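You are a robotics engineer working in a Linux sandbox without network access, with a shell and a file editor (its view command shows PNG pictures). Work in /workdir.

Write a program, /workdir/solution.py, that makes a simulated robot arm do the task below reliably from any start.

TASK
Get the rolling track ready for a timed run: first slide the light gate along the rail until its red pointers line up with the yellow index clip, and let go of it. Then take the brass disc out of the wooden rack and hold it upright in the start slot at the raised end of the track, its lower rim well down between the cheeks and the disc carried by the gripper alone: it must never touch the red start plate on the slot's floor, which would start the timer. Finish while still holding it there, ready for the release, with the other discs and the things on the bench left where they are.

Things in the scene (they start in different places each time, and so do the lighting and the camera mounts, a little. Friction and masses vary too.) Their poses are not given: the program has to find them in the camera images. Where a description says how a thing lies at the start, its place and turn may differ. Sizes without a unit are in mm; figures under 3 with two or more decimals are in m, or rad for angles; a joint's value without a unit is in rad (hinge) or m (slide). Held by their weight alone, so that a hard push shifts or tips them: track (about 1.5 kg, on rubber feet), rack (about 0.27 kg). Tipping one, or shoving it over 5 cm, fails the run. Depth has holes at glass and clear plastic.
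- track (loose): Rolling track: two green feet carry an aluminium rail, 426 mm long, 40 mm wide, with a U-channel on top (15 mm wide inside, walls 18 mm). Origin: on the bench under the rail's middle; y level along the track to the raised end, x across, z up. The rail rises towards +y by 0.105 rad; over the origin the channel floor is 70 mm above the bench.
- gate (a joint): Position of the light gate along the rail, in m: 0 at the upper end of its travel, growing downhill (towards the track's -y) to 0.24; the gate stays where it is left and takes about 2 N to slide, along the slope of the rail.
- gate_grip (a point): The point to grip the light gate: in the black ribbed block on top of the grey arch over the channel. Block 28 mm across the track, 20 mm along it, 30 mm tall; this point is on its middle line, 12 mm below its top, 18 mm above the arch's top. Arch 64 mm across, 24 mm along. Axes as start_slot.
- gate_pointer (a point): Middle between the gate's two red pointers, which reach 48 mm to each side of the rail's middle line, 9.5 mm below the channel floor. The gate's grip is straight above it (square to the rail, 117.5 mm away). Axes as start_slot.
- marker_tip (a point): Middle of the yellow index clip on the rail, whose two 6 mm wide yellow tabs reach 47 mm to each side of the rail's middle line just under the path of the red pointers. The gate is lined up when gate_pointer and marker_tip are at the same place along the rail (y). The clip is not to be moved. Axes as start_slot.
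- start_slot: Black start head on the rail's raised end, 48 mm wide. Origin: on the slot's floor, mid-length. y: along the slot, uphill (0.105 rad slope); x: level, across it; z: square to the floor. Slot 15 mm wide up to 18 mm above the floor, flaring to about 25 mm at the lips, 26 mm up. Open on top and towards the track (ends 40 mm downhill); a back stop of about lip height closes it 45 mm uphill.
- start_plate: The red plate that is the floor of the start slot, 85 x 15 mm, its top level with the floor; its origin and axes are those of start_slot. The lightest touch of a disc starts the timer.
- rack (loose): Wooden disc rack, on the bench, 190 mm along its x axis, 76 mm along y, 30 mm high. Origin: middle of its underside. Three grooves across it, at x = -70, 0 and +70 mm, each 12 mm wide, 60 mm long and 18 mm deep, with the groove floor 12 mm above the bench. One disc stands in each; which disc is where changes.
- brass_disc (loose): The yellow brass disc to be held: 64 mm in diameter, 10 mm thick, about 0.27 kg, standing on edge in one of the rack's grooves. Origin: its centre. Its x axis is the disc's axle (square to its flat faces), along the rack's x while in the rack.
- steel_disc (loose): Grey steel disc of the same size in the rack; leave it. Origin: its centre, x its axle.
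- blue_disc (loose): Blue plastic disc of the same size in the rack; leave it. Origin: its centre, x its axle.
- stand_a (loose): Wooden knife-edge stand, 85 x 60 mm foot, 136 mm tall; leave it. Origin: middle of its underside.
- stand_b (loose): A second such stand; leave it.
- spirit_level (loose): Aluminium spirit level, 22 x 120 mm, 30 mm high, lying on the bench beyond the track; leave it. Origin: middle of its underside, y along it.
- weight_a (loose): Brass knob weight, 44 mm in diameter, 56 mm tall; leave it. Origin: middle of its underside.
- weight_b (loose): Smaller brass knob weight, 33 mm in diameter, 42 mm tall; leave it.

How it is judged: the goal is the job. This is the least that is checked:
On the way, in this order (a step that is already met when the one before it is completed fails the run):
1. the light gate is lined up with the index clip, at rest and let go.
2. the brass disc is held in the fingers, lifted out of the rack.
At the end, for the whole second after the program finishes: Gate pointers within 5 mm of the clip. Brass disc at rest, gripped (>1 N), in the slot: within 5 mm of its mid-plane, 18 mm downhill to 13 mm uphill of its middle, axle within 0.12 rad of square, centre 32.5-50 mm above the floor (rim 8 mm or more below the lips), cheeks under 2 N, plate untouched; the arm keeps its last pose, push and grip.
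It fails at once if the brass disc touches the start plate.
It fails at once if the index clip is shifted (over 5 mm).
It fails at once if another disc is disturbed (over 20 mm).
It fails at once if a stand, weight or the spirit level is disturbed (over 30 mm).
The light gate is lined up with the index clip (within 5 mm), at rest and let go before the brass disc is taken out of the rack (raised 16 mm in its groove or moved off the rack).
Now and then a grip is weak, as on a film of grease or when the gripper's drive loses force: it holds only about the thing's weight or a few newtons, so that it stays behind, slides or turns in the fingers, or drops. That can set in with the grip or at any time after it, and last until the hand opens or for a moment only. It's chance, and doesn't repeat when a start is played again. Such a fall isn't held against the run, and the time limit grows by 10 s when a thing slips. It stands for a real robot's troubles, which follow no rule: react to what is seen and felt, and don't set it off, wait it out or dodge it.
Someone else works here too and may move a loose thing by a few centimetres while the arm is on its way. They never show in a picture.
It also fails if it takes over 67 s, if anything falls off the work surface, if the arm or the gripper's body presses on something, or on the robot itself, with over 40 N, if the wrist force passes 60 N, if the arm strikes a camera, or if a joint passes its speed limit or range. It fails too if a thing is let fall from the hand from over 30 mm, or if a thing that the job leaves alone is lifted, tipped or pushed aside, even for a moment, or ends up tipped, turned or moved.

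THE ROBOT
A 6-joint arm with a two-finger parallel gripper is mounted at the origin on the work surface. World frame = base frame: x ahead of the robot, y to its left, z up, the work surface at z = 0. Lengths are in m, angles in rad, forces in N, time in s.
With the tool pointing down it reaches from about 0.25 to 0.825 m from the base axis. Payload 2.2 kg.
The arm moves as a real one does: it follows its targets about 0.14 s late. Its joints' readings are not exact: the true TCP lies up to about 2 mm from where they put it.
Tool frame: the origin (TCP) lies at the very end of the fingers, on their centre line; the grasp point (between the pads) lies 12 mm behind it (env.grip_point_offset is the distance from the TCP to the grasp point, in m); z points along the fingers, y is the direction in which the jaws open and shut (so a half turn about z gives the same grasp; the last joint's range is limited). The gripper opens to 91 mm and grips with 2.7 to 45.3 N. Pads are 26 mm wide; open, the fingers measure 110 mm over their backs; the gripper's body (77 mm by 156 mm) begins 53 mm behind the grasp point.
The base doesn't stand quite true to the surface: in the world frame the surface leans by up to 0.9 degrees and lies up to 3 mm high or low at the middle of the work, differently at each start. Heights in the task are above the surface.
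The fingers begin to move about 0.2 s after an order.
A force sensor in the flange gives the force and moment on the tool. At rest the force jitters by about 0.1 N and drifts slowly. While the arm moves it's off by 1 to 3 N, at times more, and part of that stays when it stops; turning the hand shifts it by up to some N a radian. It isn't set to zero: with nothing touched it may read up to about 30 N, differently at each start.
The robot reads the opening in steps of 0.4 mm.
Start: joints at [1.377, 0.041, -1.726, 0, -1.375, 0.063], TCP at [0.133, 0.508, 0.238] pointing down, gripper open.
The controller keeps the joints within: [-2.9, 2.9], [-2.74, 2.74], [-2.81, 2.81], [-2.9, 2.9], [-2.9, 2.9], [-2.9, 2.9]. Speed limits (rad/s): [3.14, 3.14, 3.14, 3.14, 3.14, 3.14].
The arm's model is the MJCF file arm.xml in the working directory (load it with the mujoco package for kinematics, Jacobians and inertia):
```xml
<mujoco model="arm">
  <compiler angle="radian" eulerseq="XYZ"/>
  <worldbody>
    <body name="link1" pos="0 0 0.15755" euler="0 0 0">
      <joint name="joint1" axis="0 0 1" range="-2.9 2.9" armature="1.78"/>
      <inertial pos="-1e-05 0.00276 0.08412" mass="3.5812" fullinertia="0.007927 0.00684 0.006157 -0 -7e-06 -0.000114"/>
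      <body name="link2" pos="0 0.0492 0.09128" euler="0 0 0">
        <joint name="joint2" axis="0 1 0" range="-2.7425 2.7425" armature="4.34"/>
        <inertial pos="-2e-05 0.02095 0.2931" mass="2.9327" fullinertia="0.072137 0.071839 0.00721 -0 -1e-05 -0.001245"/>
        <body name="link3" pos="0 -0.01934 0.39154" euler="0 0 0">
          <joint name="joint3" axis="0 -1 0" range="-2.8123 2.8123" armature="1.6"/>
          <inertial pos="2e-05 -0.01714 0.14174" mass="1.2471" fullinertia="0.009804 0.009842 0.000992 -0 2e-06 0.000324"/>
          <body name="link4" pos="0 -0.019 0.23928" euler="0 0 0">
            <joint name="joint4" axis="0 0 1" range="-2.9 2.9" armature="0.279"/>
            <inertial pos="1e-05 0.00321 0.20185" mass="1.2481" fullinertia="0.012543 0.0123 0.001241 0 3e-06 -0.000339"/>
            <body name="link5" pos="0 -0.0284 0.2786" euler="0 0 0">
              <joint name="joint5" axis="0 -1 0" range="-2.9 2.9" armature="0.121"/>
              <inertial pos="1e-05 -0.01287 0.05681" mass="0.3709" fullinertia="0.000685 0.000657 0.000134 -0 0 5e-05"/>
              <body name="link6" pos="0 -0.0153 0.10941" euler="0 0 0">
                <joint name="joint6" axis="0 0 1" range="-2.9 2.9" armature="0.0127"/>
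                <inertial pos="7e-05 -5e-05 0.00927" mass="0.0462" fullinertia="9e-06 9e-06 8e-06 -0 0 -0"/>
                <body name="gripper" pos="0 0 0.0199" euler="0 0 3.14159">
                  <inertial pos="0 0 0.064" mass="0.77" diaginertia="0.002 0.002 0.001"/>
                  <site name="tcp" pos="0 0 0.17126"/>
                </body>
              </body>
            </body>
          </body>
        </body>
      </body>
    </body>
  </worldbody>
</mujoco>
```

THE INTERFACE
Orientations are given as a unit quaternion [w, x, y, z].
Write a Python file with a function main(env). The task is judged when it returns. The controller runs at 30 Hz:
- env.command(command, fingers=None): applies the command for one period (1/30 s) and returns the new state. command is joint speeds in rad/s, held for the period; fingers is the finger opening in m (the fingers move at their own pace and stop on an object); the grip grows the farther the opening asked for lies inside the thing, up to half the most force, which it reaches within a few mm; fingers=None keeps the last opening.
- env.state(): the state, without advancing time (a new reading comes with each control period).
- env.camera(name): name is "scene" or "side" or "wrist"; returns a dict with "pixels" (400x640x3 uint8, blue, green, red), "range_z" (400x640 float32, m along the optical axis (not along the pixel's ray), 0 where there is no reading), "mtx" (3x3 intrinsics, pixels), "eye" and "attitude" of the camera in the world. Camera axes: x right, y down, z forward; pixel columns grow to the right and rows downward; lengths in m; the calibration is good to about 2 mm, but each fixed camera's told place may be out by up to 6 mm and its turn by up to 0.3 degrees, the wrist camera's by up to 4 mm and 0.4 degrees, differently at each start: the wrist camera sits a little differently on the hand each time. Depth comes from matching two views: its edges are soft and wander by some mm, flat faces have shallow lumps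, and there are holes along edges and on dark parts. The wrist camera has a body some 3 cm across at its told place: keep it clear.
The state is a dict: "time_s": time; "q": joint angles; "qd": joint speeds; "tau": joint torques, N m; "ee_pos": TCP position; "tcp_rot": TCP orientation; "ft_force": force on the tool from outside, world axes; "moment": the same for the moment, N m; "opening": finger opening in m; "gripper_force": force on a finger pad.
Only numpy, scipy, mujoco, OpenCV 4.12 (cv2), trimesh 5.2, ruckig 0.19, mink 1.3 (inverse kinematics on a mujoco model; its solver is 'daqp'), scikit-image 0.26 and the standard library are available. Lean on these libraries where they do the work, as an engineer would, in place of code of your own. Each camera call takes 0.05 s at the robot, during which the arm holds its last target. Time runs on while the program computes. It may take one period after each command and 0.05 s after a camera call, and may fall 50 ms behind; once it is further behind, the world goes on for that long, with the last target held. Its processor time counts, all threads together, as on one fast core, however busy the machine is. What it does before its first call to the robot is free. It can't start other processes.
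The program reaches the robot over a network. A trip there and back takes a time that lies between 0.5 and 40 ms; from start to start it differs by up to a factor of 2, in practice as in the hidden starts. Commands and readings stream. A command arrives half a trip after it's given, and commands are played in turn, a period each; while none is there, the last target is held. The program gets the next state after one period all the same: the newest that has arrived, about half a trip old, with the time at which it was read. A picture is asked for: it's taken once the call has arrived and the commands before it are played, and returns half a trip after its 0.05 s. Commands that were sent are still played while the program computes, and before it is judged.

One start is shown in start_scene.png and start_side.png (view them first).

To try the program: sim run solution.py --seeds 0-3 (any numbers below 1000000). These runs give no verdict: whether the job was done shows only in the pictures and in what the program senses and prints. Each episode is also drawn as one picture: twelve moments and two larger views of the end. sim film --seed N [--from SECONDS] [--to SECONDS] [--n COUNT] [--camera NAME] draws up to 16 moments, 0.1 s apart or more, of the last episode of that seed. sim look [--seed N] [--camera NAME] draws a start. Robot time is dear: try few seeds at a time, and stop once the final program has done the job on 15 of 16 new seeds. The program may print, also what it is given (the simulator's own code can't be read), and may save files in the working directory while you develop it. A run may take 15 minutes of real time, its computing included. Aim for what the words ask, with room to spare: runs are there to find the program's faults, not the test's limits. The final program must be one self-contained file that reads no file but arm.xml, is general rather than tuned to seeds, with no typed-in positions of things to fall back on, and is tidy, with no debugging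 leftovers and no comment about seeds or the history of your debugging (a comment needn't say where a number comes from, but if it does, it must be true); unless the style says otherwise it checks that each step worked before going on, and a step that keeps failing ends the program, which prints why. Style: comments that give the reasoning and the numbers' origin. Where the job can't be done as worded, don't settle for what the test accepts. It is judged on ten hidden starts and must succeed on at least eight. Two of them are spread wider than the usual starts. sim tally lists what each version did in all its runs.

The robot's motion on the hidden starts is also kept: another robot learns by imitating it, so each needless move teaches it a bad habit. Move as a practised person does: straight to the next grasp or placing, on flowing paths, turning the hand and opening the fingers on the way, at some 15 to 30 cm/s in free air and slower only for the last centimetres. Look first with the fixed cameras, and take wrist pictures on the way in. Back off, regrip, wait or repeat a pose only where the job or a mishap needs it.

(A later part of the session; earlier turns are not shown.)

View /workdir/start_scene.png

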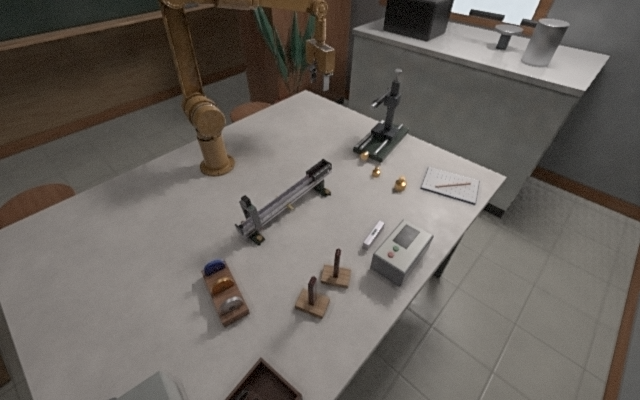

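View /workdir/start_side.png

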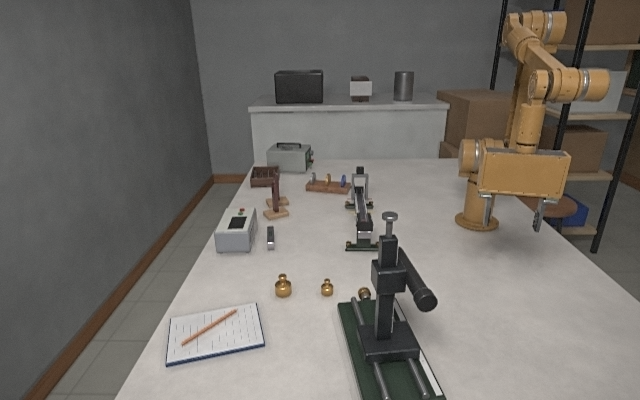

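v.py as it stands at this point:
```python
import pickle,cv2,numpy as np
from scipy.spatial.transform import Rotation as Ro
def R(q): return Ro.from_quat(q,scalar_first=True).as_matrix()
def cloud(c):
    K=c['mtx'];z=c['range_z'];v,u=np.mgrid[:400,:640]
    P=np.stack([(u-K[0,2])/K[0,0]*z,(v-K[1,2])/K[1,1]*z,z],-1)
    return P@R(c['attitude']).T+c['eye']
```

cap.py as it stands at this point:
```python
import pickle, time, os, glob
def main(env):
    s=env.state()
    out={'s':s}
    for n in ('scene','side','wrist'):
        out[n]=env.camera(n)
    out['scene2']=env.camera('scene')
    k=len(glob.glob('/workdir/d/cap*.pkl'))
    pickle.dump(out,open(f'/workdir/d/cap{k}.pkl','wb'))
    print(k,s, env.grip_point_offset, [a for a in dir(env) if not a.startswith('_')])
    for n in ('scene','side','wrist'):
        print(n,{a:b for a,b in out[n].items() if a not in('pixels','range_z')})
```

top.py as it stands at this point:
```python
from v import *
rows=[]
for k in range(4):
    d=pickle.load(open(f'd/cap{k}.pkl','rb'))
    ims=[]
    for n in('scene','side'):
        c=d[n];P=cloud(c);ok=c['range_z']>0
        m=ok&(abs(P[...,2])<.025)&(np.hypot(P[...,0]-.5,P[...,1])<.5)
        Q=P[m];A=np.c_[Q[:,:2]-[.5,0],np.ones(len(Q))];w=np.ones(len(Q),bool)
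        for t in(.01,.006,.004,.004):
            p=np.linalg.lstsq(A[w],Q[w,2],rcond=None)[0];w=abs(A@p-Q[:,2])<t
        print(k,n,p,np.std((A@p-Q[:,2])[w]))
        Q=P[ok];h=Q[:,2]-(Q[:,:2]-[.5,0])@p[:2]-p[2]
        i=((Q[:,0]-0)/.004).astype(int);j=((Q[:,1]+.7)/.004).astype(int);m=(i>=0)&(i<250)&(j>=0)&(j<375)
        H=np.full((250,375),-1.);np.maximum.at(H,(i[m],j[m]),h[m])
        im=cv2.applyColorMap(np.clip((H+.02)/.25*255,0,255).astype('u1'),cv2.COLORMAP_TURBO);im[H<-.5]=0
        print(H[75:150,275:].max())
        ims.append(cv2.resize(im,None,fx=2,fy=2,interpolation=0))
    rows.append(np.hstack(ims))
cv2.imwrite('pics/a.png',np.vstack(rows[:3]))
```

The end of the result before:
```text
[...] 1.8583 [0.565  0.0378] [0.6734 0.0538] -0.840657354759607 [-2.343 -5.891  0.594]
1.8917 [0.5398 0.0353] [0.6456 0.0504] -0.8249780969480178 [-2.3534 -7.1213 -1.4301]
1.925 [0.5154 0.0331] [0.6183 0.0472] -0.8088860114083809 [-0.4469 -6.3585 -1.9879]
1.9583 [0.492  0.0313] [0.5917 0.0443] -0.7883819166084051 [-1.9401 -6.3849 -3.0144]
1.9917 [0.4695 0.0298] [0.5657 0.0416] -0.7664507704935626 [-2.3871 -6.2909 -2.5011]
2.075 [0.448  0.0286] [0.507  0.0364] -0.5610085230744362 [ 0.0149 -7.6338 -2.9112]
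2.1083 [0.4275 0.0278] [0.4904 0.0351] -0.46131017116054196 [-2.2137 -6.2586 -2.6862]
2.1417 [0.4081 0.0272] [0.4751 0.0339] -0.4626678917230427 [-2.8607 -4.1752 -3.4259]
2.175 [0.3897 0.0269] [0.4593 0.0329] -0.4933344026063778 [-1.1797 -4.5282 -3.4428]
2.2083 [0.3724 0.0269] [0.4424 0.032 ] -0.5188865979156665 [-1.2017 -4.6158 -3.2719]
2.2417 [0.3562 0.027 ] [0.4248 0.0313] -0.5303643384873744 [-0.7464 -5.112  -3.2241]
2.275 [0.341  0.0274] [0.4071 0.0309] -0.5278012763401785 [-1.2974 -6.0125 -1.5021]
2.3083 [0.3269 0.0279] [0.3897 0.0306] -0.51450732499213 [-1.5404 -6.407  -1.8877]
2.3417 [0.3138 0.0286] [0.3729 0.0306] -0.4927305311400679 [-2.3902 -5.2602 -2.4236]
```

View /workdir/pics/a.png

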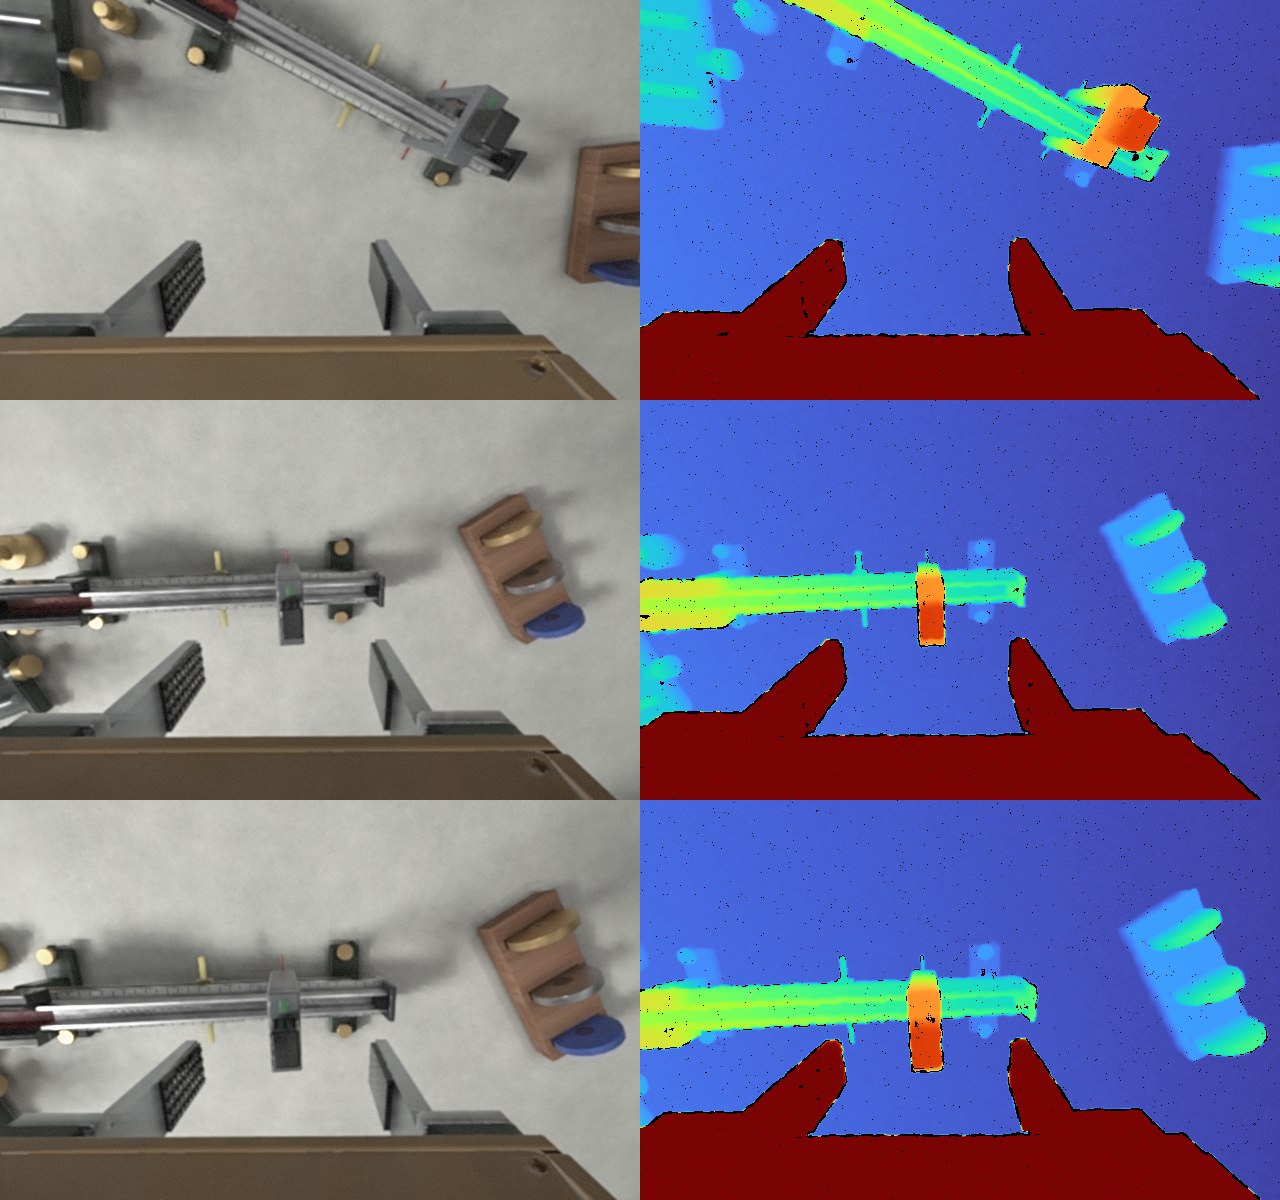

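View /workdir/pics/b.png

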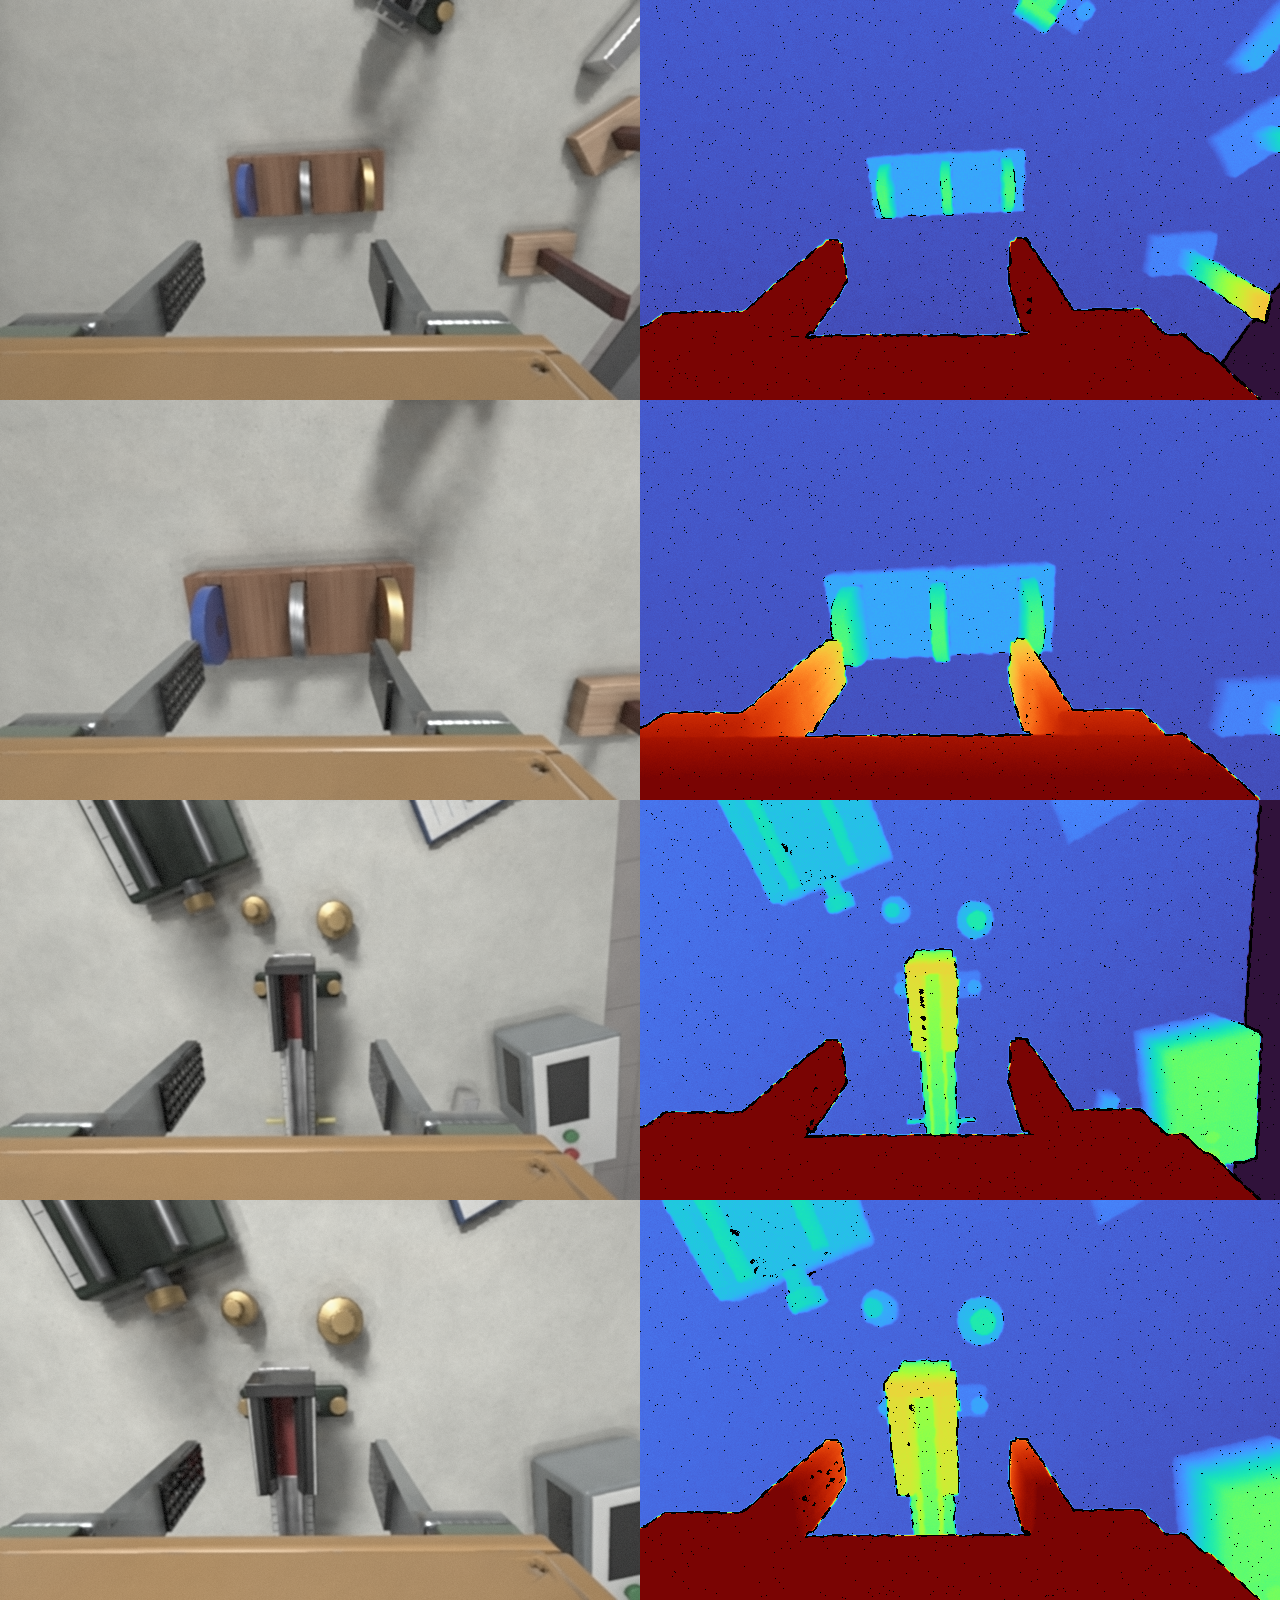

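```bash
cd /workdir; cat >> v.py <<'E'
np.set_printoptions(precision=4,suppress=True,linewidth=150)
def scat(a,b,col,xr,yr,s=4000):
    W=int((xr[1]-xr[0])*s);H=int((yr[1]-yr[0])*s);im=np.full((H,W,3),255,'u1')
    for g in np.arange(np.ceil(xr[0]*100),xr[1]*100):
        x=int((g/100-xr[0])*s);cv2.line(im,(x,0),(x,H),(255,220,200) if g else (255,0,0));cv2.putText(im,str(int(g*10)),(x,10),0,.3,(0,0,0))
    for g in np.arange(np.ceil(yr[0]*100),yr[1]*100):
        y=H-int((g/100-yr[0])*s);cv2.line(im,(0,y),(W,y),(255,220,200) if g else (255,0,0));cv2.putText(im,str(int(g*10)),(0,y),0,.3,(0,0,0))
    u=((a-xr[0])*s).astype(int);v=H-((b-yr[0])*s).astype(int);k=(u>=0)&(u<W-1)&(v>=0)&(v<H-1)
    col=np.broadcast_to(col,(len(a),3))
    for i in(0,1):
        for j in (0,1): im[v[k]+i,u[k]+j]=col[k]
    return im
def stack(ims,ax=0):
    m=max(i.shape[1-ax] for i in ims)
    return np.concatenate([np.pad(i,((0,0),(0,m-i.shape[1]),(0,0)) if ax==0 else ((0,m-i.shape[0]),(0,0),(0,0))) for i in ims],ax)
E
python -c "
from v import *
rows=[];cr=[]
for k in range(4):
    d=pickle.load(open(f'd/cap{k}.pkl','rb'));c=d['wrist'];s=d['s']
    P=(cloud(c)-s['ee_pos'])@R(s['tcp_rot']);m=(c['range_z']>0)&(P[...,2]<.03)
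    Q=P[m];col=c['pixels'][m]
    rows.append(stack([scat(Q[:,1],-Q[:,2],col,(-.085,.085),(-.01,.08)),scat(Q[:,0],-Q[:,2],col,(-.03,.05),(-.01,.08)),scat(Q[:,1],Q[:,0],col,(-.07,.07),(-.03,.05))],1))
    cr.append(cv2.resize(c['pixels'][230:350,130:450],None,fx=4,fy=4,interpolation=cv2.INTER_CUBIC))
    b=m&(P[...,2]<-.05)&(abs(P[...,1])<.04)&(P[...,2]>-.09)
    print(np.median(P[b],0))
    for sg in(-1,1):
        b=m&(P[...,2]>-.03)&(P[...,1]*sg>0);print('  ',P[b].mean(0),b.sum())
cv2.imwrite('pics/a.png',stack(rows));cv2.imwrite('pics/b.png',stack(cr[:3]))
"
```

View /workdir/pics/a.png

View /workdir/pics/b.png

```text
[ 0.0214  0.0012 -0.0884]
   [ 0.002  -0.0489 -0.017 ] 1539
   [ 0.0041  0.0496 -0.0163] 929
[ 0.0197  0.0009 -0.088 ]
   [ 0.0008 -0.0511 -0.0172] 1606
   [ 0.003   0.0466 -0.0164] 856
[ 0.0182 -0.0004 -0.0874]
   [-0.0006 -0.0483 -0.0154] 1686
   [-0.0001  0.0515 -0.0158] 1003
[ 0.019   0.0011 -0.0883]
   [-0.0004 -0.0477 -0.0169] 1533
   [ 0.0014  0.0515 -0.0159] 938
```

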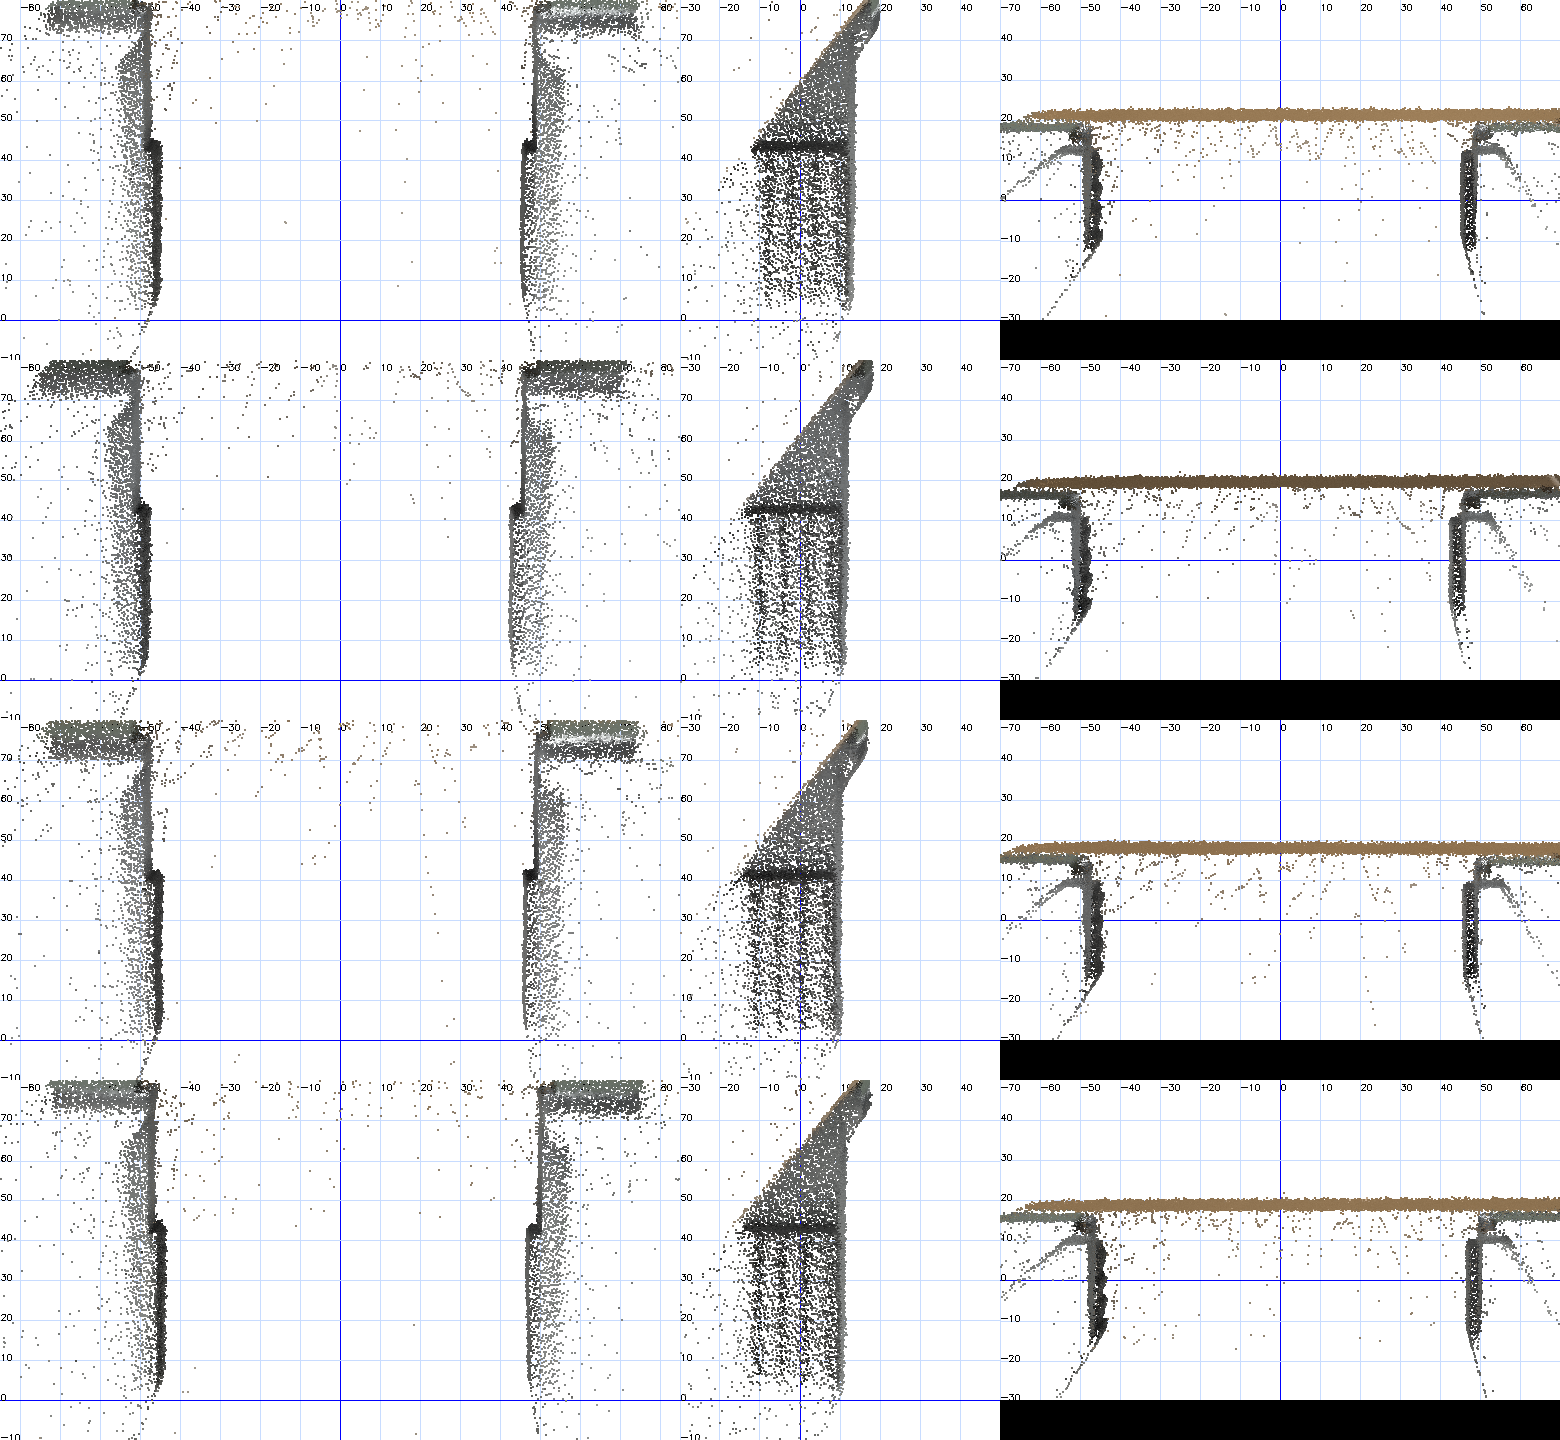

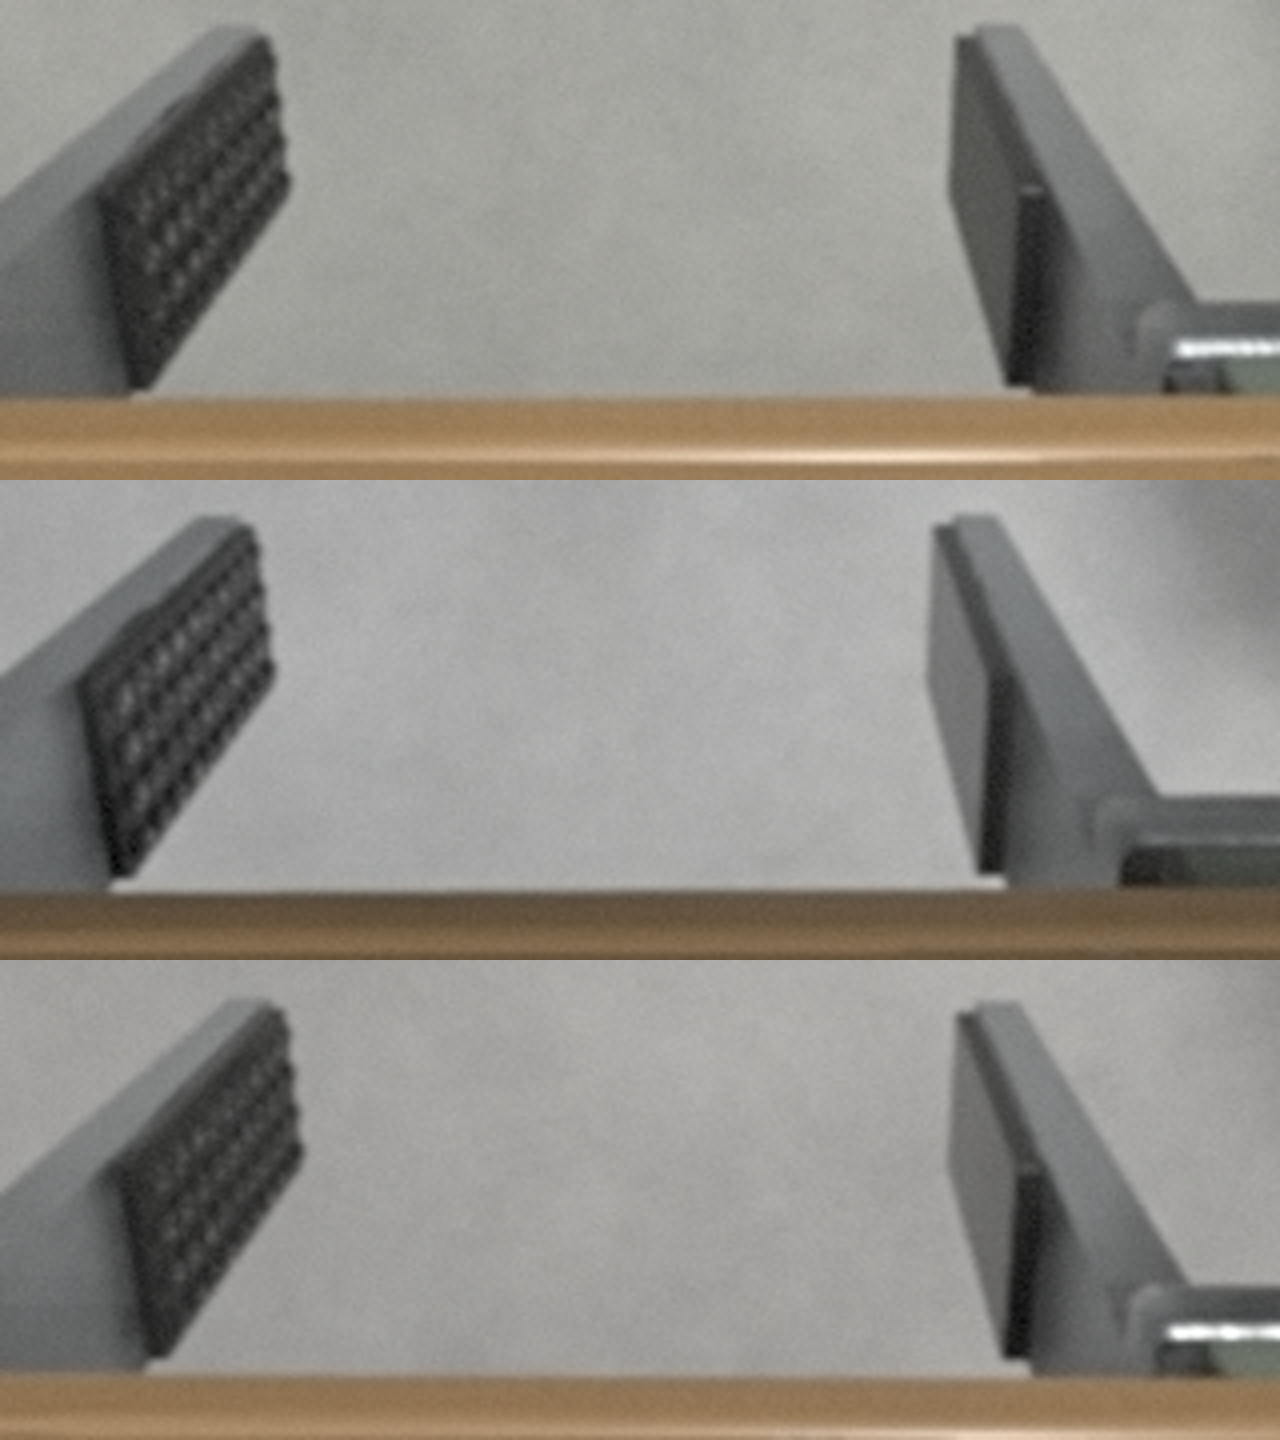

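```bash
cd /workdir; cat > g.py <<'E'
from v import *
d=pickle.load(open('d/w5089.pkl','rb'))
tc,ty,g,rc,ra=d['est']
def plane(Q):
    k=(abs(Q[:,2])<.025);A=np.c_[Q[:,:2],np.ones(len(Q))]
    for t in(.01,.005,.003,.002):
        p=np.linalg.lstsq(A[k],Q[k,2],rcond=None)[0];k&=abs(A@p-Q[:,2])<t
    return p,np.std((A@p-Q[:,2])[k])
ims=[]
c=d['w'][1][0];Q=cloud(c)[c['range_z']>0];p,_=plane(Q);h=Q[:,2]-Q[:,:2]@p[:2]-p[2]
e=np.array([np.cos(ty),np.sin(ty)]);n=np.array([e[1],-e[0]]);u=(Q[:,:2]-tc)@n;v=(Q[:,:2]-tc)@e
k=(abs(u)<.05)&(abs(v)<.2)&(abs(h-.07-.105*v-.018)<.004);f=np.polyfit(v[k],u[k],1);tc=tc+n*f[1];ty-=f[0]
e=np.array([np.cos(ty),np.sin(ty)]);n=np.array([e[1],-e[0]])
for i in range(8):
    c=d['w'][i][0];m=c['range_z']>0;Q=cloud(c)[m];col=c['pixels'][m];p,sd=plane(Q);print(i,p,p@[.5,0,1],sd)
    h=Q[:,2]-Q[:,:2]@p[:2]-p[2];u=(Q[:,:2]-tc)@n;v=(Q[:,:2]-tc)@e
    a=.105;y=v*np.cos(a)+(h-.07)*np.sin(a);z=-v*np.sin(a)+(h-.07)*np.cos(a)
    k=(abs(u)<.06)&(h>.006)&(h<.21)
    if i in(0,2,6):
        ims.append(stack([stack([scat(y[k],z[k],col[k],(-.24,.24),(-.04,.13),2600),scat(y[k],u[k],col[k],(-.24,.24),(-.06,.06),2600)]),stack([scat(u[kk],z[kk],col[kk],(-.04,.04),(-.03,.04),5000) for kk in(k&(abs(y-.02)<.04),k&(abs(y-.15)<.025))])],1))
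cv2.imwrite('pics/a.png',stack(ims))
cv2.imwrite('pics/b.png',stack([cv2.resize(d['w'][2][0]['pixels'][135:285,150:410],None,fx=5,fy=5,interpolation=cv2.INTER_CUBIC),cv2.resize(d['w'][7][0]['pixels'][150:330,160:420],None,fx=5,fy=5,interpolation=cv2.INTER_CUBIC)]))
E
python g.py
```

View /workdir/pics/a.png

View /workdir/pics/b.png

```text
0 [-0.0068  0.0193  0.0046] 0.0011364909837529354 0.0007786072839509606
1 [-0.002   0.0209  0.0042] 0.003194826526877994 0.0007864270473205417
2 [-0.002   0.0208  0.0043] 0.00331010533606589 0.0007548003708239353
3 [-0.0034  0.0097  0.006 ] 0.004261398810839597 0.0007731058077086668
4 [-0.0035  0.0091  0.0061] 0.004350772147497203 0.0006912301124359035
5 [-0.0034  0.0097  0.0059] 0.004249347957641463 0.0007808436531987058
6 [-0.0104  0.0128  0.0082] 0.00294612908140824 0.0007809641895659407
7 [-0.0103  0.0126  0.0084] 0.0032021389594288534 0.0007219390295892125
```

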